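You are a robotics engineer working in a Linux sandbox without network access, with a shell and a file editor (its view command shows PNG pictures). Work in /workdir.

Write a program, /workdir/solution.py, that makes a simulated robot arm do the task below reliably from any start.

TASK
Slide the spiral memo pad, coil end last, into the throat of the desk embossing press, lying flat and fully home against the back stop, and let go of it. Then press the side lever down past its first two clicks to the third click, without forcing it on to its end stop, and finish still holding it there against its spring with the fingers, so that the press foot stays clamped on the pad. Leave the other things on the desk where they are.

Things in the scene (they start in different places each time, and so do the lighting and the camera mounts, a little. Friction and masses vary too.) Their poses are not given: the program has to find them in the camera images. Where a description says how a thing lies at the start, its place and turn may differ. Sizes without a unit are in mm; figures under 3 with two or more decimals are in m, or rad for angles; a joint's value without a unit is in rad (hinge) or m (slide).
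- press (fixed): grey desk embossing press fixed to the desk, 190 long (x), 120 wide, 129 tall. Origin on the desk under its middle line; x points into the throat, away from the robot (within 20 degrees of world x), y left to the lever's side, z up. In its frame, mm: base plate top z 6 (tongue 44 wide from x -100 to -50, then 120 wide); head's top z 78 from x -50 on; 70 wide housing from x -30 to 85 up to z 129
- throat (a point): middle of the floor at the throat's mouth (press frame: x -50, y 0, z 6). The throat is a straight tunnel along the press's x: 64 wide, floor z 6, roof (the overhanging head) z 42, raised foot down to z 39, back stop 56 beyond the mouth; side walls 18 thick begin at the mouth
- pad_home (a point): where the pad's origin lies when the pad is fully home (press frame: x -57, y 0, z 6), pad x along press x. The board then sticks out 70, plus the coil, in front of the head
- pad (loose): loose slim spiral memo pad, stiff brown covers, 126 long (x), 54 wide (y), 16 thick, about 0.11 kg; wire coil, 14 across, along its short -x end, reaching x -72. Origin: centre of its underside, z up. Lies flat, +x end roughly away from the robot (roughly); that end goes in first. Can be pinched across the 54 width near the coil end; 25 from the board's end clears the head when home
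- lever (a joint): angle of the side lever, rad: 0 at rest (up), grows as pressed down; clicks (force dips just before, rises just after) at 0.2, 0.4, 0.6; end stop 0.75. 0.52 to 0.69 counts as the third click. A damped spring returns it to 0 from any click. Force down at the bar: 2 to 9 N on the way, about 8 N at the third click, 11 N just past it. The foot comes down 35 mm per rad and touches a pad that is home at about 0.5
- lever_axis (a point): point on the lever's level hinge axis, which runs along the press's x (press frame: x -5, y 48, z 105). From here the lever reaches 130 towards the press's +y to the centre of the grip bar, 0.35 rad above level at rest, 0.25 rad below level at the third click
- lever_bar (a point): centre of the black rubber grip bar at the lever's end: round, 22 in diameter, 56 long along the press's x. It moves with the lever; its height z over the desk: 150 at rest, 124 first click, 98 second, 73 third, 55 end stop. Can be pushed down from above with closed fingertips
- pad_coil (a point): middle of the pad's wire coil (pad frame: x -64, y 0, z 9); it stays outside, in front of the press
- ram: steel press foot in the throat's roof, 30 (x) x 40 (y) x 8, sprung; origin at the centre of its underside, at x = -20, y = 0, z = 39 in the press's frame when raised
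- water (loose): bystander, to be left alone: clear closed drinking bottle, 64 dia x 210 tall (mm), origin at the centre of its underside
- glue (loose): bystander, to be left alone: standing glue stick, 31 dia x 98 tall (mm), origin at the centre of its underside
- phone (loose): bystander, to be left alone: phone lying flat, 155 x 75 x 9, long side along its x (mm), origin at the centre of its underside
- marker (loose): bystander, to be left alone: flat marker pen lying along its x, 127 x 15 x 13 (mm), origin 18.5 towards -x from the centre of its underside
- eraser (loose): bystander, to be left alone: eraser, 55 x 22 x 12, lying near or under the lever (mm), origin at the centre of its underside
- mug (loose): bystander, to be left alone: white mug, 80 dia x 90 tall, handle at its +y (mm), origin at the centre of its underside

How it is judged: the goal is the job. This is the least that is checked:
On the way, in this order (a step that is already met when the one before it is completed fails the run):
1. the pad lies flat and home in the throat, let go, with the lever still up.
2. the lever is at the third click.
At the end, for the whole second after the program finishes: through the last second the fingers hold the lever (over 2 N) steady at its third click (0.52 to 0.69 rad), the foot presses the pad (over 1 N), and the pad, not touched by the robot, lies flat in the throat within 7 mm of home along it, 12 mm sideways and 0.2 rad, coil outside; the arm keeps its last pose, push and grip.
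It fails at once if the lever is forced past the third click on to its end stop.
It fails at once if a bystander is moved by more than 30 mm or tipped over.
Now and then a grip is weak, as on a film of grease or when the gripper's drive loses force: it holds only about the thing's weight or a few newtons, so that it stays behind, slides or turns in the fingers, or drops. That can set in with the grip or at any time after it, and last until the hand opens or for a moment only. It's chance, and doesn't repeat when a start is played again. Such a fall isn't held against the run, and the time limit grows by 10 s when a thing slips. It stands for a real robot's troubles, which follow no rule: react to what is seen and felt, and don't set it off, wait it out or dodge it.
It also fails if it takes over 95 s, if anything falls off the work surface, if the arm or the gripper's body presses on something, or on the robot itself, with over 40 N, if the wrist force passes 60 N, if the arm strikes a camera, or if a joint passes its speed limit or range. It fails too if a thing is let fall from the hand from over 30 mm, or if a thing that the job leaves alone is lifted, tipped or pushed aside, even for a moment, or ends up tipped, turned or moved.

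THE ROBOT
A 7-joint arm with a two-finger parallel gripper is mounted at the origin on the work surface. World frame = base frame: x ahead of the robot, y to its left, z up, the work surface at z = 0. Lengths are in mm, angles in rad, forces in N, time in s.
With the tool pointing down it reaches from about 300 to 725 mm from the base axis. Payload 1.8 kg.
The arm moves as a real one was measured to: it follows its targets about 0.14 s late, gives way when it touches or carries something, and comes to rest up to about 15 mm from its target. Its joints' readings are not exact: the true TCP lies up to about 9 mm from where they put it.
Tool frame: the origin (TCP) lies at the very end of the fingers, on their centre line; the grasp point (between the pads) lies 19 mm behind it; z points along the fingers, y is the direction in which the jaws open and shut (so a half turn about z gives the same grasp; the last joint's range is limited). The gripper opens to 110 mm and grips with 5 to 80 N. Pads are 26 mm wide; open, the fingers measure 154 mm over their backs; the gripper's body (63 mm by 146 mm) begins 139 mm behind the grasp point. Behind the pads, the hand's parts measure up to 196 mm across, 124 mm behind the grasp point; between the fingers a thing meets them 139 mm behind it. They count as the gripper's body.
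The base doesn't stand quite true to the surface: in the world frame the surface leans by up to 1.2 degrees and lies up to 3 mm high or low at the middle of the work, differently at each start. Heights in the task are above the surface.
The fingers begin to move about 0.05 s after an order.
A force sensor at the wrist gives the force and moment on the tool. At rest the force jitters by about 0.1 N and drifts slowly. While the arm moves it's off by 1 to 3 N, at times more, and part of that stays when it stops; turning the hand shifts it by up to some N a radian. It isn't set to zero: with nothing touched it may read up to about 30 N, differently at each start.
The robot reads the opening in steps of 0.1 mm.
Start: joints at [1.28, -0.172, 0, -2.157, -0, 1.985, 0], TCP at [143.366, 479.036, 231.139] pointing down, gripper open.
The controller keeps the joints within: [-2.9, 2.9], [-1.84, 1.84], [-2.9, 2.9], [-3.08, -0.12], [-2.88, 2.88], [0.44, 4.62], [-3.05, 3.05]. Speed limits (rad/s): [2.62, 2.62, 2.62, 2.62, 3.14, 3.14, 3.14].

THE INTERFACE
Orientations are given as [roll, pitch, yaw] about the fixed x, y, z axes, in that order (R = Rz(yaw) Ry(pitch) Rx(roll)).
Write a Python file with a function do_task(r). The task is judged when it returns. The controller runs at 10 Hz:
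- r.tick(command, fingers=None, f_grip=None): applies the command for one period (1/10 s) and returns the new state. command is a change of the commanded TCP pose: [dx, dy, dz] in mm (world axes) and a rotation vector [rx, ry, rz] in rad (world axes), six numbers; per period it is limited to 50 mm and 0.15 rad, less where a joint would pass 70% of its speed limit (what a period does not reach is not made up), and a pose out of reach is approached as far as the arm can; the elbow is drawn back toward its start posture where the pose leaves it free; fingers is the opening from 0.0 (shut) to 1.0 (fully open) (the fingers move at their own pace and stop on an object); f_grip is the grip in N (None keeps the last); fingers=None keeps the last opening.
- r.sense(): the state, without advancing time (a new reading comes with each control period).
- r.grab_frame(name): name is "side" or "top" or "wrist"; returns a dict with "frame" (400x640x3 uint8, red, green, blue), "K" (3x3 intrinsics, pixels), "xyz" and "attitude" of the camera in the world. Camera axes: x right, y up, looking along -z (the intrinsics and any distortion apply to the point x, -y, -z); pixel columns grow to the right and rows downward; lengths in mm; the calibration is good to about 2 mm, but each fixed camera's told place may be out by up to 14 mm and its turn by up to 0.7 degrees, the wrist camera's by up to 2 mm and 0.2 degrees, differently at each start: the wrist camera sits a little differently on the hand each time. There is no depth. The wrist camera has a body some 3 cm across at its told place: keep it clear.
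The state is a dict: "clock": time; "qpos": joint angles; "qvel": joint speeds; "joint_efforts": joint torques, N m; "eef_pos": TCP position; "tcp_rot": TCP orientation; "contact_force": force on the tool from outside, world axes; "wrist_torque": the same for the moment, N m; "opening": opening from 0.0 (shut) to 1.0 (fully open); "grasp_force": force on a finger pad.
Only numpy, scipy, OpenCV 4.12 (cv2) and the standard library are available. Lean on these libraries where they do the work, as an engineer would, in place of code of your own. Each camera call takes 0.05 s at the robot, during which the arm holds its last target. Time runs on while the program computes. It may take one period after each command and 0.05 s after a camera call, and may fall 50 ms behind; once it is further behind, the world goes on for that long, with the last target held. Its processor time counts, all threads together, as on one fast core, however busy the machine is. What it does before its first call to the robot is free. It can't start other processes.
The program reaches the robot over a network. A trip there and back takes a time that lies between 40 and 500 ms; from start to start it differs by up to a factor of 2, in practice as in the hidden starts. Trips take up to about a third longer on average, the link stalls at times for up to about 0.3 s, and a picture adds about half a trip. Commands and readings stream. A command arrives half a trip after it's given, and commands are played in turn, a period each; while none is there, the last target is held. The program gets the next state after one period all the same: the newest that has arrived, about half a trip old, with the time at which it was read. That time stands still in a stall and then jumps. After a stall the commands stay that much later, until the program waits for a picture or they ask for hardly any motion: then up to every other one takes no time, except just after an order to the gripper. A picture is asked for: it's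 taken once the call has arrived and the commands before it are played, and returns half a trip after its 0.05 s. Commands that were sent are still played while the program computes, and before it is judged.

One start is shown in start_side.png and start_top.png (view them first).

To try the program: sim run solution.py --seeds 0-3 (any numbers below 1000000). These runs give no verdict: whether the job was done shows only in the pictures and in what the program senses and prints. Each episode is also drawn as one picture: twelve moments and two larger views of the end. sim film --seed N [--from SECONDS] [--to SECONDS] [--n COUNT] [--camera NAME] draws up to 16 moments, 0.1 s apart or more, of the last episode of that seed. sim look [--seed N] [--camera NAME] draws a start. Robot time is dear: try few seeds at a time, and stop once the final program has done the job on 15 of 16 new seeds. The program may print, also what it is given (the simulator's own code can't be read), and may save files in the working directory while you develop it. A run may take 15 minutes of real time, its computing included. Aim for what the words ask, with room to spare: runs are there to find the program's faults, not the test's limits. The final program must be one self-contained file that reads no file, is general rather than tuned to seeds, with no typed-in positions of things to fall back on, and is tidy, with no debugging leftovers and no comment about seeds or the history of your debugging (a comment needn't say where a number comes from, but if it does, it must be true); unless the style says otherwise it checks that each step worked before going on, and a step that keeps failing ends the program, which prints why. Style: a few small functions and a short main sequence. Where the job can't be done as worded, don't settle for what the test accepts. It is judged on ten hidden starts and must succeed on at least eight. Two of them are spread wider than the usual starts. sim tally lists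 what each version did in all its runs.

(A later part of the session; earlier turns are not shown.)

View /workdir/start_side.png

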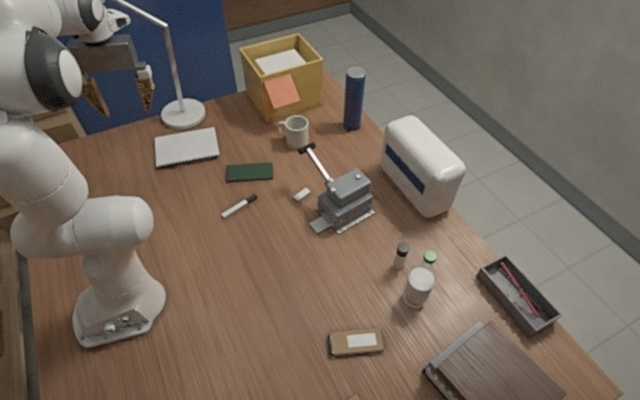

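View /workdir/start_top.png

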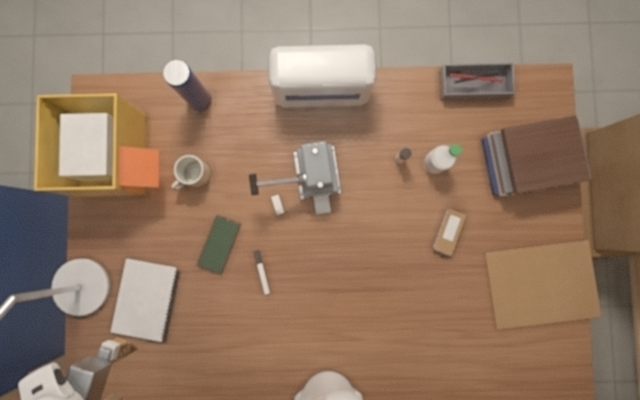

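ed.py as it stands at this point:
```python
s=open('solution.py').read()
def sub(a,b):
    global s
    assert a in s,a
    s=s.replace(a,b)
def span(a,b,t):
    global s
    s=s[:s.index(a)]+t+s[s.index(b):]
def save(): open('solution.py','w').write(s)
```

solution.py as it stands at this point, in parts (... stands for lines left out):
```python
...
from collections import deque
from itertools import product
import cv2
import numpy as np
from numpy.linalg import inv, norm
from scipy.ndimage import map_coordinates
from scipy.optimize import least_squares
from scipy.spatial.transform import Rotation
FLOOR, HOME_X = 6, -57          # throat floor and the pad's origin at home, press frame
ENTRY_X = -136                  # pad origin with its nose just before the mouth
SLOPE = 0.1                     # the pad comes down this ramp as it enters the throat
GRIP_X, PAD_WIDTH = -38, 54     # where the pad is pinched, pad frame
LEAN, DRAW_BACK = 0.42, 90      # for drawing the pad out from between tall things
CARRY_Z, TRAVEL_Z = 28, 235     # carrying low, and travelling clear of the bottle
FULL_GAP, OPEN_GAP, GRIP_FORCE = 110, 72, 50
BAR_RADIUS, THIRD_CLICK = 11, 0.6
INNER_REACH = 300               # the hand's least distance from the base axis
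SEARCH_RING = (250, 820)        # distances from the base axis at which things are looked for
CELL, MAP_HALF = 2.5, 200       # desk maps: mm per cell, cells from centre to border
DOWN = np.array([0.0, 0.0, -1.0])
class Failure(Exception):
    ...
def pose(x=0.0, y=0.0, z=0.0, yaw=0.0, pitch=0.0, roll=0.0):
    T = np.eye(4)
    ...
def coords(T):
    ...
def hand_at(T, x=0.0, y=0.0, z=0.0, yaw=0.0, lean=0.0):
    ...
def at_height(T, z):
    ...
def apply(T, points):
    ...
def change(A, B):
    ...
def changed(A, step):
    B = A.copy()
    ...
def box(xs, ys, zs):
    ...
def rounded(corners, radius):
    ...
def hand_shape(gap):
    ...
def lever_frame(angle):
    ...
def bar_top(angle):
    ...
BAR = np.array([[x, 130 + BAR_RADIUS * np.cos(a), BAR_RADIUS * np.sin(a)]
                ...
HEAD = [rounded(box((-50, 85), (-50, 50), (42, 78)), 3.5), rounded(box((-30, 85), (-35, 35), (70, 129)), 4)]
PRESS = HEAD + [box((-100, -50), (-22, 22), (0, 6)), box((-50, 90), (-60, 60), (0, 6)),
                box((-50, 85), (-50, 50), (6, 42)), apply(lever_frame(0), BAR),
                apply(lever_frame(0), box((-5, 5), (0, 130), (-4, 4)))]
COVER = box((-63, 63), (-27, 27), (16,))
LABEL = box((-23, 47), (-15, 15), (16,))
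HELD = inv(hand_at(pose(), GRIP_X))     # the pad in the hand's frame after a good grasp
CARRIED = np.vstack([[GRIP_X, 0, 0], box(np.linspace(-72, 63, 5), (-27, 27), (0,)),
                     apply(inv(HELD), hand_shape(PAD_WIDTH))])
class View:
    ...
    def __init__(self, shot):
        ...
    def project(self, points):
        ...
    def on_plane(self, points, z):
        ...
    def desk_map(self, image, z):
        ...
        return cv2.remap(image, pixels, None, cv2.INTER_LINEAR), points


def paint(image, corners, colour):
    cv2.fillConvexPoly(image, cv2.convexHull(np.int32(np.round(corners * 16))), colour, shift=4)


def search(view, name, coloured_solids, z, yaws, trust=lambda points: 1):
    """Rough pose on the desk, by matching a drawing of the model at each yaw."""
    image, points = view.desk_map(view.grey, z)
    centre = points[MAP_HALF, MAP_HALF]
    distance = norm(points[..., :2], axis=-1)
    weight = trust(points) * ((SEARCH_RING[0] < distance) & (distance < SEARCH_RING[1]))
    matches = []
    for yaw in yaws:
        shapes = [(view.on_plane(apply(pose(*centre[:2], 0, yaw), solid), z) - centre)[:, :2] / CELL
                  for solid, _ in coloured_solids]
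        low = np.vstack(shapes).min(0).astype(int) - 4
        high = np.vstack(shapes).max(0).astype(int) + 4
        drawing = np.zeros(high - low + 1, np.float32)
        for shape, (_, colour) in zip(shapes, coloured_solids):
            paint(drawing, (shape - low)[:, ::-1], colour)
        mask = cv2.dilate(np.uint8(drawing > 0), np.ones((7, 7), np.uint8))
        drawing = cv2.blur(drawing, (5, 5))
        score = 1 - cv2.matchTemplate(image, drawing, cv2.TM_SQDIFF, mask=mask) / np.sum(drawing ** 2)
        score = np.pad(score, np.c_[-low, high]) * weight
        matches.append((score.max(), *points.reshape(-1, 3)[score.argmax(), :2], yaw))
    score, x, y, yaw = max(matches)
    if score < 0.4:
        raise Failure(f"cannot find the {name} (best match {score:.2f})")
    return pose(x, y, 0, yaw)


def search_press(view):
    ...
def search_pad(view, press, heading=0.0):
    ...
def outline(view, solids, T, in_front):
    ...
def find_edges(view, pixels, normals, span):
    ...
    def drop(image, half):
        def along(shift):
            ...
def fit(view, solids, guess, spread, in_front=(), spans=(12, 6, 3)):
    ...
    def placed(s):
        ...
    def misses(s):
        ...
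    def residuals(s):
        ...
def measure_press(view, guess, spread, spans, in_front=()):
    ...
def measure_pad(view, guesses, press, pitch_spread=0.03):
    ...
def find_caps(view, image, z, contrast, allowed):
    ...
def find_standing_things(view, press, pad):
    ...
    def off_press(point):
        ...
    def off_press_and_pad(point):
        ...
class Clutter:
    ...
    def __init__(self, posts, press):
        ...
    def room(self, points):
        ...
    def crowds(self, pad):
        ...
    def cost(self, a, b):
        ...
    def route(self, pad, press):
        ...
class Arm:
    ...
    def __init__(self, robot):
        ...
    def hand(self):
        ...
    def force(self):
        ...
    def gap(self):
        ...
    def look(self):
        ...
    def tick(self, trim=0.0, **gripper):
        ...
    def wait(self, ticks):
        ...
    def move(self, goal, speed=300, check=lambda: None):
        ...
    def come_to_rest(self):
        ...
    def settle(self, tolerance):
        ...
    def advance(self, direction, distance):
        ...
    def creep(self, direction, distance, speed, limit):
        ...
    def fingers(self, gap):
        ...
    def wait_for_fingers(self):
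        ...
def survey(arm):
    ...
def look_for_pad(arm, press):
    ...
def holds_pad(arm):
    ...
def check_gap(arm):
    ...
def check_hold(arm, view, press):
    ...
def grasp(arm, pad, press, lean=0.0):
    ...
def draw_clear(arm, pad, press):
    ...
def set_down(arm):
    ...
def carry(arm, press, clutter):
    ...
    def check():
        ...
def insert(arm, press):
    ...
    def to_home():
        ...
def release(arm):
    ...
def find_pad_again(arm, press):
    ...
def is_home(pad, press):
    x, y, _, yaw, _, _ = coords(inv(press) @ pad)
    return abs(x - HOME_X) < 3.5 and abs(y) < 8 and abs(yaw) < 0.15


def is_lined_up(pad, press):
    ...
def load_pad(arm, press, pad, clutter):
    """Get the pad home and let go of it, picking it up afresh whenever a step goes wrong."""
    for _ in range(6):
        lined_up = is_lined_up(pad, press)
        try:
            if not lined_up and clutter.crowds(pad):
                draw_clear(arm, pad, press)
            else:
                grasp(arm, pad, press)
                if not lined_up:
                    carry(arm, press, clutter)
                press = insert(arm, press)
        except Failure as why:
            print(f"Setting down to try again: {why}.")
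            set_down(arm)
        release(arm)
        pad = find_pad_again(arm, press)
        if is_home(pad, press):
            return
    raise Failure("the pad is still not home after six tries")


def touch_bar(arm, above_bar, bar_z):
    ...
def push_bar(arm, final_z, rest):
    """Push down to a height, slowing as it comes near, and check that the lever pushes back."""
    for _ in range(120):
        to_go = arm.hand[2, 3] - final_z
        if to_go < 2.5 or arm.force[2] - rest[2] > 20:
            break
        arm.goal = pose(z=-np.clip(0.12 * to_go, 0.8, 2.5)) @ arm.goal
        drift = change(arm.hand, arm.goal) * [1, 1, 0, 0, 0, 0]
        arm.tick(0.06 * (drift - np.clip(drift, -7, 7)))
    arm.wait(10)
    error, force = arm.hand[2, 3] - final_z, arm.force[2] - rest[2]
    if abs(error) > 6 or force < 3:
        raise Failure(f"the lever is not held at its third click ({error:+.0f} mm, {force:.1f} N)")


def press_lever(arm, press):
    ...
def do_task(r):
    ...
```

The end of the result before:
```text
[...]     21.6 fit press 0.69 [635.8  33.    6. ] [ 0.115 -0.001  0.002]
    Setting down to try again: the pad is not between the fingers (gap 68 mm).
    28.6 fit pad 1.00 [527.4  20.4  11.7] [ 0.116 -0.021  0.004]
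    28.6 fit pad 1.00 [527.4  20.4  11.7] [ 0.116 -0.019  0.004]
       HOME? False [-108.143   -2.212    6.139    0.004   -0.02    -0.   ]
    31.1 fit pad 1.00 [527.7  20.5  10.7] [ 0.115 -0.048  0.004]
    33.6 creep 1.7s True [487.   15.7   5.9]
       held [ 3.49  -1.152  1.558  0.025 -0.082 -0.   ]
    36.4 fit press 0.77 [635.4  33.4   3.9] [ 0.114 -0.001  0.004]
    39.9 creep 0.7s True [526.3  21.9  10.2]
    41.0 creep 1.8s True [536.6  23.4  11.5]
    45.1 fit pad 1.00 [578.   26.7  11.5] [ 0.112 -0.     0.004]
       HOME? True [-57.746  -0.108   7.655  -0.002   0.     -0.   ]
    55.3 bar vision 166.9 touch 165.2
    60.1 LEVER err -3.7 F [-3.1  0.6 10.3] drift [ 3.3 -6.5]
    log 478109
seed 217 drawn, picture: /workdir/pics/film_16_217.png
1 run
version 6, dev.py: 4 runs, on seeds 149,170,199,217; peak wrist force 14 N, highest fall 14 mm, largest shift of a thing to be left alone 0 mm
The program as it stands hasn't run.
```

```bash
cd /workdir; python3 - <<'E'
from ed import *
sub('''        if is_home(pad, press):
''','''        if is_home(pad, press):
            print(f"The pad is home ({(inv(press) @ pad)[0, 3] - HOME_X:+.1f} mm) and let go.")
''')
sub('''({error:+.0f} mm, {force:.1f} N)")
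''','''({error:+.0f} mm, {force:.1f} N)")
    print(f"Holding the lever at its third click ({error:+.1f} mm) with {force:.1f} N.")
''')
sub('''    x, y, _, yaw, _, _ = coords(inv(press) @ pad)
    return abs(x - HOME_X) < 3.5 and abs(y) < 8 and abs(yaw) < 0.15''','''    x, y, z, yaw, _, _ = coords(inv(press) @ pad)
    return abs(x - HOME_X) < 3.5 and abs(y) < 8 and abs(z - FLOOR) < 6 and abs(yaw) < 0.15''')
sub("coloured_solids","shaded_solids");sub("(_, colour) in zip","(_, greyness) in zip");sub("[:, ::-1], colour)","[:, ::-1], greyness)")
save()
E
cat solution.py; awk 'length>115' solution.py
```

```bash
cd /workdir; sim run solution.py --seeds 5000-5007; sim tally | tail -2
```

```text
"""Slide the memo pad into the embossing press, then hold the lever at its third click.

The top camera finds things roughly; the wrist camera measures them by fitting model
outlines to the edges between grey and brown. Poses are 4x4 matrices; mm, rad, N.
"""
from collections import deque
from itertools import product

import cv2
import numpy as np
from numpy.linalg import inv, norm
from scipy.ndimage import map_coordinates
from scipy.optimize import least_squares
from scipy.spatial.transform import Rotation

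FLOOR, HOME_X = 6, -57          # throat floor and the pad's origin at home, press frame
ENTRY_X = -136                  # pad origin with its nose just before the mouth
SLOPE = 0.1                     # the pad comes down this ramp as it enters the throat
GRIP_X, PAD_WIDTH = -38, 54     # where the pad is pinched, pad frame
LEAN, DRAW_BACK = 0.42, 90      # for drawing the pad out from between tall things
CARRY_Z, TRAVEL_Z = 28, 235     # carrying low, and travelling clear of the bottle
FULL_GAP, OPEN_GAP, GRIP_FORCE = 110, 72, 50
BAR_RADIUS, THIRD_CLICK = 11, 0.6
INNER_REACH = 300               # the hand's least distance from the base axis
SEARCH_RING = (250, 820)        # distances from the base axis at which things are looked for
CELL, MAP_HALF = 2.5, 200       # desk maps: mm per cell, cells from centre to border
DOWN = np.array([0.0, 0.0, -1.0])


class Failure(Exception):
    """A step did not work."""


# ---------------------------------------------------------------- geometry

def pose(x=0.0, y=0.0, z=0.0, yaw=0.0, pitch=0.0, roll=0.0):
    T = np.eye(4)
    T[:3, :3] = Rotation.from_euler("xyz", [roll, pitch, yaw]).as_matrix()
    T[:3, 3] = x, y, z
    return T


def coords(T):
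    """x, y, z, yaw, pitch, roll of a pose."""
    return np.r_[T[:3, 3], Rotation.from_matrix(T[:3, :3]).as_euler("xyz")[::-1]]


def hand_at(T, x=0.0, y=0.0, z=0.0, yaw=0.0, lean=0.0):
    """The hand pointing down at a point of the frame T, its wrist leaning back by `lean`."""
    return pose(*apply(T, [x, y, z]), coords(T)[3] + yaw, -lean, np.pi)


def at_height(T, z):
    return pose(z=z - T[2, 3]) @ T


def apply(T, points):
    return np.asarray(points) @ T[:3, :3].T + T[:3, 3]


def change(A, B):
    """Shift and rotation vector, in world axes, that lead from A to B."""
    turn = Rotation.from_matrix(B[:3, :3] @ A[:3, :3].T).as_rotvec()
    return np.r_[B[:3, 3] - A[:3, 3], turn]


def changed(A, step):
    B = A.copy()
    B[:3, 3] += step[:3]
    B[:3, :3] = Rotation.from_rotvec(step[3:]).as_matrix() @ A[:3, :3]
    return B


def box(xs, ys, zs):
    return np.array(list(product(xs, ys, zs)), float)


def rounded(corners, radius):
    """A box with its edges rounded off."""
    rays = box((0, 1), (0, 1), (0, 1))[1:]
    insets = radius * (1 - rays / norm(rays, axis=1, keepdims=True))
    return (corners[:, None] - np.sign(corners - corners.mean(0))[:, None] * insets).reshape(-1, 3)


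def hand_shape(gap):
    """Points on the backs of the fingers and on the hand's widest part, tool frame."""
    return np.vstack([box((-13, 0, 13), (-gap / 2 - 30, gap / 2 + 30), (-90,)),
                      box((-28, 0, 28), (-98, -65, 65, 98), (-143,))])


def lever_frame(angle):
    return pose(-5, 48, 105, roll=0.35 - angle)


def bar_top(angle):
    return apply(lever_frame(angle), [0, 130, 0]) + [0, 0, BAR_RADIUS]


# Models are lists of convex solids, each given by its corners.
BAR = np.array([[x, 130 + BAR_RADIUS * np.cos(a), BAR_RADIUS * np.sin(a)]
                for x in (-28, 28) for a in np.arange(24) * np.pi / 12])
HEAD = [rounded(box((-50, 85), (-50, 50), (42, 78)), 3.5), rounded(box((-30, 85), (-35, 35), (70, 129)), 4)]
PRESS = HEAD + [box((-100, -50), (-22, 22), (0, 6)), box((-50, 90), (-60, 60), (0, 6)),
                box((-50, 85), (-50, 50), (6, 42)), apply(lever_frame(0), BAR),
                apply(lever_frame(0), box((-5, 5), (0, 130), (-4, 4)))]
COVER = box((-63, 63), (-27, 27), (16,))
LABEL = box((-23, 47), (-15, 15), (16,))
HELD = inv(hand_at(pose(), GRIP_X))     # the pad in the hand's frame after a good grasp
CARRIED = np.vstack([[GRIP_X, 0, 0], box(np.linspace(-72, 63, 5), (-27, 27), (0,)),
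                     apply(inv(HELD), hand_shape(PAD_WIDTH))])


# ---------------------------------------------------------------- vision

class View:
    """One picture, as brightness, greenness and greyness (wood 0, grey 1), which shadows hardly change."""

    def __init__(self, shot):
        self.K = np.asarray(shot["K"])
        self.camera = pose(*shot["xyz"], *shot["attitude"][::-1]) @ pose(roll=np.pi)
        rgb = shot["frame"].astype(np.float32)
        self.light = cv2.cvtColor(rgb, cv2.COLOR_RGB2GRAY)
        self.green = np.maximum(rgb[..., 1] - np.maximum(rgb[..., 0], rgb[..., 2]), 0)
        warmth = (rgb[..., 0] - rgb[..., 2]) / (cv2.GaussianBlur(self.light, (0, 0), 1.5) + 20)
        self.grey = np.clip(1 - warmth / np.percentile(warmth[::4, ::4], 70), -0.2, 1)

    def project(self, points):
        rays = apply(inv(self.camera), points) @ self.K.T
        return rays[..., :2] / rays[..., 2:]

    def on_plane(self, points, z):
        """Where the lines of sight through the points meet the height z."""
        eye = self.camera[:3, 3]
        rays = points - eye
        return eye + rays * (z - eye[2]) / rays[..., 2:]

    def desk_map(self, image, z):
        """The image rectified on to the height z, and the world point of every cell."""
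        centre = self.on_plane(apply(self.camera, [0, 0, 1]), z)
        cells = np.mgrid[-MAP_HALF:MAP_HALF + 1, -MAP_HALF:MAP_HALF + 1, 0:1][..., 0]
        points = centre + CELL * np.moveaxis(cells, 0, -1)
        pixels = self.project(points).astype(np.float32)
        return cv2.remap(image, pixels, None, cv2.INTER_LINEAR), points


def paint(image, corners, colour):
    cv2.fillConvexPoly(image, cv2.convexHull(np.int32(np.round(corners * 16))), colour, shift=4)


def search(view, name, shaded_solids, z, yaws, trust=lambda points: 1):
    """Rough pose on the desk, by matching a drawing of the model at each yaw."""
    image, points = view.desk_map(view.grey, z)
    centre = points[MAP_HALF, MAP_HALF]
    distance = norm(points[..., :2], axis=-1)
    weight = trust(points) * ((SEARCH_RING[0] < distance) & (distance < SEARCH_RING[1]))
    matches = []
    for yaw in yaws:
        shapes = [(view.on_plane(apply(pose(*centre[:2], 0, yaw), solid), z) - centre)[:, :2] / CELL
                  for solid, _ in shaded_solids]
        low = np.vstack(shapes).min(0).astype(int) - 4
        high = np.vstack(shapes).max(0).astype(int) + 4
        drawing = np.zeros(high - low + 1, np.float32)
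        for shape, (_, greyness) in zip(shapes, shaded_solids):
            paint(drawing, (shape - low)[:, ::-1], greyness)
        mask = cv2.dilate(np.uint8(drawing > 0), np.ones((7, 7), np.uint8))
        drawing = cv2.blur(drawing, (5, 5))
        score = 1 - cv2.matchTemplate(image, drawing, cv2.TM_SQDIFF, mask=mask) / np.sum(drawing ** 2)
        score = np.pad(score, np.c_[-low, high]) * weight
        matches.append((score.max(), *points.reshape(-1, 3)[score.argmax(), :2], yaw))
    score, x, y, yaw = max(matches)
    if score < 0.4:
        raise Failure(f"cannot find the {name} (best match {score:.2f})")
    return pose(x, y, 0, yaw)


def search_press(view):
    return search(view, "press", [(solid, 0.9) for solid in PRESS], 78, np.linspace(-0.5, 0.5, 13))


def search_pad(view, press, heading=0.0):
    """Matches on the lever's side count for less: the eraser lies there and resembles the label."""
    return search(view, "pad", [(COVER, 0.1), (LABEL, 0.8)], 16, heading + np.linspace(-1.5, 1.5, 25),
                  trust=lambda points: np.where(apply(inv(press), points)[..., 1] > 90, 0.75, 1))


def outline(view, solids, T, in_front):
    """Model points on the visible silhouette, with their outward normals in the picture."""
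    covered = np.zeros(view.grey.shape, np.uint8)
    points, normals = [], []
    for solid in in_front:
        if apply(inv(view.camera), solid)[:, 2].min() > 10:
            paint(covered, view.project(solid), 1)
    covered = cv2.dilate(covered, np.ones((7, 7), np.uint8))
    for solid in solids:
        pixels = view.project(apply(T, solid))
        paint(covered, pixels, 1)
        hull = cv2.convexHull(np.float32(pixels), returnPoints=False).ravel()
        for a, b in zip(hull, np.roll(hull, -1)):
            du, dv = pixels[b] - pixels[a]
            length = np.hypot(du, dv)
            for along in np.arange(1.5, length - 1, 2):
                points.append(solid[a] + (solid[b] - solid[a]) * along / length)
                normals.append([dv / length, -du / length])
    points, normals = np.reshape(points, (-1, 3)), np.reshape(normals, (-1, 2))
    outside = view.project(apply(T, points)) + 3 * normals
    seen = map_coordinates(covered, outside.T[::-1], order=0, cval=1) == 0
    return points[seen], normals[seen]


def find_edges(view, pixels, normals, span):
    """The strongest step from grey to brown along each normal, and whether it is clear.

    Colour picks the edge; brightness, which is sharper, places it.
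    """
    offsets = np.arange(-span, span + 0.1, 0.25)

    def drop(image, half):
        def along(shift):
            lines = pixels[:, None] + (offsets[:, None] + shift) * normals[:, None]
            return cv2.remap(image, np.float32(lines), None, cv2.INTER_LINEAR, borderMode=cv2.BORDER_REPLICATE)
        return along(-half) - along(half)

    colour = drop(view.grey, 1.5)
    strength = colour * (abs(drop(view.light, 0.5)) + 6)
    near_peak = abs(offsets - offsets[strength.argmax(1), None]) <= 1.5
    weight = near_peak * np.maximum(strength - strength.max(1, keepdims=True) / 2, 1e-6)
    return pixels + (weight @ offsets / weight.sum(1))[:, None] * normals, colour.max(1) > 0.15


def fit(view, solids, guess, spread, in_front=(), spans=(12, 6, 3)):
    """Refine a pose whose coords are uncertain by `spread`: (share of outline found, pose).

    A seventh unknown takes up the fraction of a pixel by which blur swells the outline.
    """
    def placed(s):
        return guess @ pose(*s[:6] * spread)

    def misses(s):
        return ((view.project(apply(placed(s), points)) - edges) * normals).sum(1) + 0.2 * s[6]

    def residuals(s):
        miss = misses(s)[clear]
        return np.r_[miss / np.hypot(1, 3 * miss / span), s]

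    unknowns = np.zeros(7)
    for span in spans:
        points, normals = outline(view, solids, placed(unknowns), in_front)
        if len(points) < 15:
            return 0.0, guess
        edges, clear = find_edges(view, view.project(apply(placed(unknowns), points)), normals, span)
        unknowns = least_squares(residuals, unknowns, max_nfev=15).x
    return np.mean(clear & (abs(misses(unknowns)) < 1)), placed(unknowns)


def measure_press(view, guess, spread, spans, in_front=()):
    share, press = fit(view, PRESS, guess, spread, in_front, spans)
    if share < 0.4:
        raise Failure(f"the press is not where expected ({share:.0%} of its outline found)")
    return press


def measure_pad(view, guesses, press, pitch_spread=0.03):
    """The pad's pose from its white label, starting from each guess in turn."""
    head = [apply(press, solid) for solid in HEAD]
    share, pad = max((fit(view, [LABEL], guess, (10, 10, 4, 0.1, pitch_spread, 0.01), head)
                      for guess in guesses), key=lambda result: result[0])
    if share < 0.8:
        raise Failure("the pad is not where expected")
    return pad


def find_caps(view, image, z, contrast, allowed):
    """World x, y of the bright round spots, some 30 mm across, at the height z."""
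    image, points = view.desk_map(image, z)
    smooth = cv2.GaussianBlur(image, (0, 0), 11 / CELL)
    xx, xy, yy = (cv2.Sobel(smooth, cv2.CV_32F, 2 - n, n, scale=7) for n in range(3))
    spot = -(xx + yy) - np.hypot(xx - yy, 2 * xy)
    peaks = points[(spot == cv2.dilate(spot, np.ones((15, 15), np.uint8))) & (spot > contrast)]
    return [peak[:2] for peak in peaks if allowed(peak)]


def find_standing_things(view, press, pad):
    """Posts (x, y, radius, height) for whatever looks like the bottle's or the glue stick's cap."""
    def off_press(point):
        x, y, _ = apply(inv(press), point)
        return y < -75 or (x < -105 and y < -35)

    def off_press_and_pad(point):
        x, y, _ = apply(inv(pad), view.on_plane(point, 16))
        return off_press(point) and (abs(x) > 85 or abs(y) > 38)

    black = np.minimum(view.grey, 0.6) - np.minimum(view.light / np.median(view.light), 1)
    return np.reshape([[*xy, 32, 210] for xy in find_caps(view, view.green, 205, 6, off_press)]
                      + [[*xy, 16, 98] for xy in find_caps(view, black, 88, 0.2, off_press_and_pad)], (-1, 4))


# ---------------------------------------------------------------- planning

class Clutter:
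    """The standing things and the press's body, as upright posts."""

    def __init__(self, posts, press):
        body = apply(press, box((-30, 0, 35, 70), (-30, 0, 30), (0,)))
        self.posts = np.vstack([posts, [[x, y, 25, 110] for x, y, _ in body]])

    def room(self, points):
        """How far a set of points, with heights above the desk, stays from the posts."""
        x, y, radius, height = self.posts.T
        gaps = np.hypot(points[..., :1] - x, points[..., 1:2] - y) - radius
        return np.where(points[..., 2:] < height, gaps, np.inf).min((-2, -1))

    def crowds(self, pad):
        """Whether the hand has to lean back to get at the pad, and is far enough out to do so."""
        upright, leaning = (self.room(apply(at_height(hand_at(pad, GRIP_X, lean=lean), 0), hand_shape(OPEN_GAP)))
                            for lean in (0, LEAN))
        return upright < min(14, leaning - 4) and norm(pad[:2, 3]) > 560

    def cost(self, a, b):
        """Length of a carry between two pad coords, weighted up where pad or hand come close."""
        x, y, _, yaw = np.linspace(a[:4], b[:4], 20).T[..., None]
        swept = x + 1j * y + np.exp(1j * yaw) * (CARRIED[:, 0] + 1j * CARRIED[:, 1])
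        room = self.room(np.dstack(np.broadcast_arrays(swept.real, swept.imag, CARRIED[:, 2])))
        room = np.minimum(room, 45 + 3 * (abs(swept[:, 0]) - INNER_REACH))
        return abs(swept[-1] - swept[0]).max() * np.mean(1 + (np.maximum(55 - room, 0) / 12) ** 4)

    def route(self, pad, press):
        """Waypoints for the pad: up, round the clutter if need be, and straight before the tongue."""
        start, entry = coords(pad), coords(press @ pose(ENTRY_X))
        spare = max(norm(entry[:2]) + GRIP_X - INNER_REACH, 0)
        ends = [coords(press @ pose(ENTRY_X - min(back, spare))) for back in (45, 80, 120)]
        vias = [start + [dx, dy, 0, turn * (entry[3] - start[3]), 0, 0]
                for dx, dy, turn in product(range(-240, 31, 30), range(-80, 121, 40), (0, 1))]
        costs = (np.array([[self.cost(start, via)] for via in vias]) + [self.cost(end, entry) for end in ends]
                 + [[self.cost(via, end) for end in ends] for via in vias])
        via, end = list(product(vias, ends))[costs.argmin()]
        direct = self.cost(start, end) < self.cost(start, via) + self.cost(via, end) + 10
        return [pose(x, y, z + CARRY_Z, yaw) for x, y, z, yaw, *_ in ([start, end] if direct else [start, via, end])]


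# ---------------------------------------------------------------- motion

class Arm:
    """Moves the hand to goals, trimming the command against the arm's sag and friction."""

    def __init__(self, robot):
        self.robot = robot
        self.state = robot.sense()
        self.goal = self.command = self.hand
        self.trims = deque([np.zeros(6)] * 5, maxlen=5)
        self.hand_in_camera = inv(self.look().camera) @ self.hand

    @property
    def hand(self):
        return pose(*self.state["eef_pos"], *self.state["tcp_rot"][::-1])

    @property
    def force(self):
        return np.asarray(self.state["contact_force"])

    @property
    def gap(self):
        return self.state["opening"] * FULL_GAP

    def look(self):
        return View(self.robot.grab_frame("wrist"))

    def tick(self, trim=0.0, **gripper):
        """One period towards the goal, with `trim` added to the command's offset from it."""
        limit = np.repeat([25, 0.08], 3)
        self.trims.append(np.clip(self.trims[-1] + trim, -limit, limit))
        command, clock = changed(self.goal, self.trims[-1]), self.state["clock"]
        self.state = self.robot.tick(change(self.command, command), **gripper)
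        self.command = command
        for _ in range(5):      # hold still while the link stalls
            if self.state["clock"] == clock:
                self.state = self.robot.tick(np.zeros(6))

    def wait(self, ticks):
        for _ in range(ticks):
            self.tick()

    def move(self, goal, speed=300, check=lambda: None):
        start, step = self.goal, change(self.goal, goal)
        ticks = 3 + int(10 * max(norm(step[:3]) / speed, norm(step[3:]) / 0.85))
        for phase in np.linspace(0, np.pi, ticks + 1)[1:]:
            self.goal = changed(start, step * (1 - np.cos(phase)) / 2)
            self.tick()
            check()

    def come_to_rest(self):
        self.wait(3)
        for _ in range(8):
            before = self.hand
            self.tick()
            if norm(change(before, self.hand)[:3]) < 1.5:
                return

    def settle(self, tolerance):
        """Trim until the hand is at its goal, allowing for the trim that is still on its way."""
        self.come_to_rest()
        for _ in range(25):
            error = change(self.hand, self.goal)
            distance = norm(error[:3])
            if distance < tolerance and norm(error[3:]) < tolerance / 120:
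                return
            error[:3] *= np.clip(4 / distance, 1, 1.7)      # small errors are held by friction
            self.tick(0.45 * error - 0.33 * (self.trims[-1] - self.trims[0]))
        if distance > tolerance + 4:
            raise Failure(f"the hand stays {distance:.0f} mm from its goal")

    def advance(self, direction, distance):
        """One period along a line, trimming out the drift across it."""
        self.goal = pose(*direction * distance) @ self.goal
        error = change(self.hand, self.goal)
        error[:3] -= direction * (error[:3] @ direction)
        self.tick(0.1 * error)

    def creep(self, direction, distance, speed, limit):
        """Go along a line until the force against the hand passes `limit`; True if it did."""
        start, rest = self.hand, self.force
        for _ in range(int((distance + 35) / speed * 10)):
            self.advance(direction, speed / 10)
            touched = (rest - self.force) @ direction > limit
            if touched or change(start, self.hand)[:3] @ direction >= distance:
                break
        lead = change(self.hand, self.goal)[:3] @ direction
        self.goal = pose(*-lead * direction) @ self.goal
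        return touched

    def fingers(self, gap):
        self.tick(fingers=gap / FULL_GAP, f_grip=GRIP_FORCE)

    def wait_for_fingers(self):
        self.wait(5)
        for _ in range(15):
            before = self.gap
            self.tick()
            if abs(self.gap - before) < 0.3:
                return


# ---------------------------------------------------------------- steps

def survey(arm):
    """Poses of the press and the pad, and the clutter between them."""
    top = View(arm.robot.grab_frame("top"))
    rough_press = search_press(top)
    rough_pad = search_pad(top, rough_press)
    arm.move(hand_at(rough_press, x=-90, y=30, z=TRAVEL_Z))
    arm.wait(4)
    press = measure_press(arm.look(), rough_press, (20, 20, 6, 0.1, 0.01, 0.01), (36, 24, 12, 6, 3))
    arm.move(hand_at(rough_pad, x=-70, z=TRAVEL_Z))
    pad = look_for_pad(arm, press)
    posts = find_standing_things(top, rough_press, rough_pad)
    posts[:, :2] += (change(rough_press, press) + change(rough_pad, pad))[:2] / 2    # the top camera's error
    return press, pad, Clutter(posts, press)


def look_for_pad(arm, press):
    arm.wait(4)
    view = arm.look()
    return measure_pad(view, [search_pad(view, press, coords(arm.goal)[3])], press)


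def holds_pad(arm):
    return abs(arm.gap - PAD_WIDTH) < 8


def check_gap(arm):
    if not holds_pad(arm):
        raise Failure(f"the pad is not between the fingers (gap {arm.gap:.0f} mm)")


def check_hold(arm, view, press):
    """The pad's pose in the hand's frame, provided that it has not slipped far."""
    check_gap(arm)
    hand = view.camera @ arm.hand_in_camera
    held = inv(hand) @ measure_pad(view, [hand @ HELD], press, pitch_spread=0.1)
    x, _, z, _, pitch, _ = coords(pose(-GRIP_X) @ inv(HELD) @ held @ pose(GRIP_X))
    if abs(x) > 10 or abs(z) > 7 or not -0.16 < pitch < 0.075:
        raise Failure("the pad has slipped in the fingers")
    return held


def grasp(arm, pad, press, lean=0.0):
    """Pinch the pad near its coil, with the fingertips down at its underside."""
    arm.fingers(OPEN_GAP)
    arm.move(at_height(hand_at(pad, GRIP_X, lean=lean), arm.goal[2, 3]))
    arm.settle(6)
    arm.move(hand_at(pad, GRIP_X, z=34, lean=lean), speed=220)
    arm.come_to_rest()
    pad = measure_pad(arm.look(), [pad], press)
    arm.move(hand_at(pad, GRIP_X, z=24, lean=lean))
    arm.settle(3)
    arm.creep(DOWN, apply(inv(pad), arm.hand[:3, 3])[2] + 3, speed=22, limit=3.5)
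    if apply(inv(pad), arm.hand[:3, 3])[2] > 11:
        raise Failure("the fingers did not get down beside the pad")
    arm.fingers(0)
    arm.wait_for_fingers()
    check_gap(arm)


def draw_clear(arm, pad, press):
    """Slide the pad back along its length to where the upright hand has room."""
    grasp(arm, pad, press, LEAN)
    arm.move(pose(*pad[:3, :3] @ [-DRAW_BACK, 0, 12]) @ arm.goal, speed=80, check=lambda: check_gap(arm))
    set_down(arm)


def set_down(arm):
    """Stop pushing against anything, and lower the pad if it is still held."""
    arm.come_to_rest()
    arm.move(arm.hand)
    arm.wait(3)
    if holds_pad(arm):
        arm.creep(DOWN, CARRY_Z + 20, speed=25, limit=4)


def carry(arm, press, clutter):
    """Take the pad low over the desk to the front of the press."""
    def check():
        check_gap(arm)
        if norm(arm.force - rest) > 10:
            raise Failure("the pad ran into something")

    lifted, *waypoints = clutter.route(arm.hand @ HELD, press)
    arm.move(hand_at(lifted, GRIP_X))
    arm.settle(5)
    check_hold(arm, arm.look(), press)
    for waypoint in waypoints:
        rest = arm.force
        arm.move(hand_at(waypoint, GRIP_X), speed=170, check=check)
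        arm.wait(2)
        check_hold(arm, arm.look(), press)
    arm.move(hand_at(press, ENTRY_X + GRIP_X, z=CARRY_Z - 2), speed=100, check=check)


def insert(arm, press):
    """Line the held pad up with the throat, lay it on the floor and slide it to the stop.

    Returns the press's pose as measured from close by.
    """
    def to_home():
        return HOME_X - (inv(press) @ arm.hand @ held)[0, 3]

    arm.come_to_rest()
    view = arm.look()
    held = check_hold(arm, view, press)
    press = measure_press(view, press, (3, 3, 2, 0.003, 0.002, 0.002), (10, 5, 3), [apply(arm.hand @ held, COVER)])
    arm.move(press @ pose(HOME_X - to_home(), 0, FLOOR + 4.5 + SLOPE * to_home()) @ inv(held), speed=60)
    arm.settle(1.8)
    inward, rest = press[:3, 0], arm.force
    for _ in range(int((to_home() - 10) / 3.5)):
        arm.advance((press @ pose(pitch=SLOPE))[:3, 0], 3.5)
        check_gap(arm)
        if (rest - arm.force) @ inward > 7:
            arm.move(pose(*-10 * inward) @ arm.hand)
            raise Failure("the pad caught on its way into the throat")
    arm.wait(3)
    arm.creep(DOWN, 10, speed=18, limit=2.5)
    arm.goal = pose(z=1) @ arm.goal
    arm.wait(4)
    arm.creep(inward, to_home() + 4, speed=20, limit=6)
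    return press


def release(arm):
    arm.fingers(OPEN_GAP)
    arm.wait_for_fingers()
    arm.move(pose(z=45) @ arm.goal, speed=120)


def find_pad_again(arm, press):
    """Look along the throat first, then over the desk from higher up."""
    if norm(apply(inv(press), arm.goal[:3, 3])[:2] - [HOME_X + GRIP_X, 0]) < 85:
        arm.move(hand_at(press, ENTRY_X + GRIP_X, z=50), speed=150)
        arm.wait(3)
        try:
            return measure_pad(arm.look(), [press @ pose(x, 0, FLOOR) for x in range(HOME_X, -150, -15)], press)
        except Failure:
            print("The pad is not in line with the throat; looking from above.")
    arm.move(at_height(arm.goal, TRAVEL_Z))
    arm.fingers(FULL_GAP)
    arm.move(hand_at(arm.goal, x=-np.clip(norm(arm.goal[:2, 3]) - INNER_REACH, 0, 50)))
    return look_for_pad(arm, press)


def is_home(pad, press):
    x, y, z, yaw, _, _ = coords(inv(press) @ pad)
    return abs(x - HOME_X) < 3.5 and abs(y) < 8 and abs(z - FLOOR) < 6 and abs(yaw) < 0.15


def is_lined_up(pad, press):
    x, y, _ = apply(inv(press) @ pad, [63, 0, 0])
    return x > -75 and abs(y) < 20


def load_pad(arm, press, pad, clutter):
    """Get the pad home and let go of it, picking it up afresh whenever a step goes wrong."""
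    for _ in range(6):
        lined_up = is_lined_up(pad, press)
        try:
            if not lined_up and clutter.crowds(pad):
                draw_clear(arm, pad, press)
            else:
                grasp(arm, pad, press)
                if not lined_up:
                    carry(arm, press, clutter)
                press = insert(arm, press)
        except Failure as why:
            print(f"Setting down to try again: {why}.")
            set_down(arm)
        release(arm)
        pad = find_pad_again(arm, press)
        if is_home(pad, press):
            print(f"The pad is home ({(inv(press) @ pad)[0, 3] - HOME_X:+.1f} mm) and let go.")
            return
    raise Failure("the pad is still not home after six tries")


def touch_bar(arm, above_bar, bar_z):
    """Lower the closed fingertips on to the bar; the height at which they meet it."""
    arm.move(at_height(arm.goal, bar_z + 40))
    arm.fingers(0)
    arm.move(at_height(above_bar, bar_z + 35))
    arm.move(at_height(above_bar, bar_z + 17))
    arm.settle(2.5)
    arm.wait(2)
    rest = arm.force
    for _ in range(45):
        arm.advance(DOWN, 1.4)
        if arm.force[2] - rest[2] > 1.8 and arm.hand[2, 3] < bar_z + 10:
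            return max(arm.hand[2, 3] + 1, bar_z - 6), rest
        if arm.hand[2, 3] < bar_z - 15:
            break
    raise Failure("the fingers did not meet the lever")


def push_bar(arm, final_z, rest):
    """Push down to a height, slowing as it comes near, and check that the lever pushes back."""
    for _ in range(120):
        to_go = arm.hand[2, 3] - final_z
        if to_go < 2.5 or arm.force[2] - rest[2] > 20:
            break
        arm.goal = pose(z=-np.clip(0.12 * to_go, 0.8, 2.5)) @ arm.goal
        drift = change(arm.hand, arm.goal) * [1, 1, 0, 0, 0, 0]
        arm.tick(0.06 * (drift - np.clip(drift, -7, 7)))
    arm.wait(10)
    error, force = arm.hand[2, 3] - final_z, arm.force[2] - rest[2]
    if abs(error) > 6 or force < 3:
        raise Failure(f"the lever is not held at its third click ({error:+.0f} mm, {force:.1f} N)")
    print(f"Holding the lever at its third click ({error:+.1f} mm) with {force:.1f} N.")


def press_lever(arm, press):
    """Hold the lever at its third click, with the fingertips' width lying across the bar."""
    start, end = apply(press, [bar_top(0), bar_top(THIRD_CLICK)])
    above_bar = hand_at(press, *(bar_top(0) + bar_top(THIRD_CLICK)) / 2, yaw=np.pi / 2)
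    for _ in range(2):
        try:
            touch_z, rest = touch_bar(arm, above_bar, start[2])
            return push_bar(arm, touch_z + end[2] - start[2], rest)
        except Failure as why:
            print(f"Pressing failed: {why}.")
    raise Failure("the lever is still not held after two tries")


def do_task(r):
    arm = Arm(r)
    try:
        press, pad, clutter = survey(arm)
        load_pad(arm, press, pad, clutter)
        press_lever(arm, press)
    except Failure as why:
        print(f"Giving up: {why}.")
        return [pose(x, y, z + CARRY_Z, yaw) for x, y, z, yaw, *_ in ([start, end] if direct else [start, via, end])]
```

```text
seed 5000: ran (44.02 s, 0.84 s of it while the program computed)
  peaks (forces smoothed over 0.04 s; joint_speed as a share of its limit): {'wrist_N': 9.64, 'joint_speed': 0.35}
  printed:
    The pad is home (-1.0 mm) and let go.
    Holding the lever at its third click (-1.4 mm) with 8.5 N.
seed 5001: ran (64.98 s, 1.24 s of it while the program computed)
  peaks (forces smoothed over 0.04 s; joint_speed as a share of its limit): {'wrist_N': 11.8, 'joint_speed': 0.32}
  printed:
    The pad is home (-0.9 mm) and let go.
    Holding the lever at its third click (-1.5 mm) with 8.6 N.
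seed 5002: ran (46.2 s, 0.82 s of it while the program computed)
  peaks (forces smoothed over 0.04 s; joint_speed as a share of its limit): {'wrist_N': 9.29, 'joint_speed': 0.31}
  printed:
    The pad is home (-1.5 mm) and let go.
    Holding the lever at its third click (-1.6 mm) with 8.4 N.
seed 5003: ran (43.2 s, 0.88 s of it while the program computed)
  peaks (forces smoothed over 0.04 s; joint_speed as a share of its limit): {'wrist_N': 9.62, 'joint_speed': 0.32}
  printed:
    The pad is home (-0.9 mm) and let go.
    Holding the lever at its third click (-1.5 mm) with 8.3 N.
seed 5004: ran (46.33 s, 0.88 s of it while the program computed)
  peaks (forces smoothed over 0.04 s; joint_speed as a share of its limit): {'wrist_N': 9.41, 'joint_speed': 0.29}
  printed:
    The pad is home (-1.1 mm) and let go.
    Holding the lever at its third click (-1.6 mm) with 8.3 N.
seed 5005: ran (45.84 s, 0.9 s of it while the program computed)
  peaks (forces smoothed over 0.04 s; joint_speed as a share of its limit): {'wrist_N': 9.42, 'joint_speed': 0.38}
  printed:
    The pad is home (-0.7 mm) and let go.
    Holding the lever at its third click (-1.5 mm) with 8.4 N.
seed 5006: ran (46.3 s, 1.13 s of it while the program computed)
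  peaks (forces smoothed over 0.04 s; joint_speed as a share of its limit): {'wrist_N': 10.14, 'joint_speed': 0.33}
  printed:
    The pad is home (-0.7 mm) and let go.
    Holding the lever at its third click (-1.8 mm) with 8.7 N.
seed 5007: ran (45.27 s, 0.82 s of it while the program computed)
  peaks (forces smoothed over 0.04 s; joint_speed as a share of its limit): {'wrist_N': 9.19, 'joint_speed': 0.3}
  printed:
    The pad is home (-1.6 mm) and let go.
    Holding the lever at its third click (-2.0 mm) with 8.4 N.
seed 5000 drawn, picture: /workdir/pics/film_24_5000.png
seed 5001 drawn, picture: /workdir/pics/film_24_5001.png
seed 5002 drawn, picture: /workdir/pics/film_24_5002.png
seed 5003 drawn, picture: /workdir/pics/film_24_5003.png
seed 5004 drawn, picture: /workdir/pics/film_24_5004.png
seed 5005 drawn, picture: /workdir/pics/film_24_5005.png
seed 5006 drawn, picture: /workdir/pics/film_24_5006.png
seed 5007 drawn, picture: /workdir/pics/film_24_5007.png
8 run
version 6, dev.py: 4 runs, on seeds 149,170,199,217; peak wrist force 14 N, highest fall 14 mm, largest shift of a thing to be left alone 0 mm
version 7, solution.py as it stands: 8 runs, on seeds 5000-5007; peak wrist force 12 N, highest fall 0 mm, largest shift of a thing to be left alone 0 mm
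```

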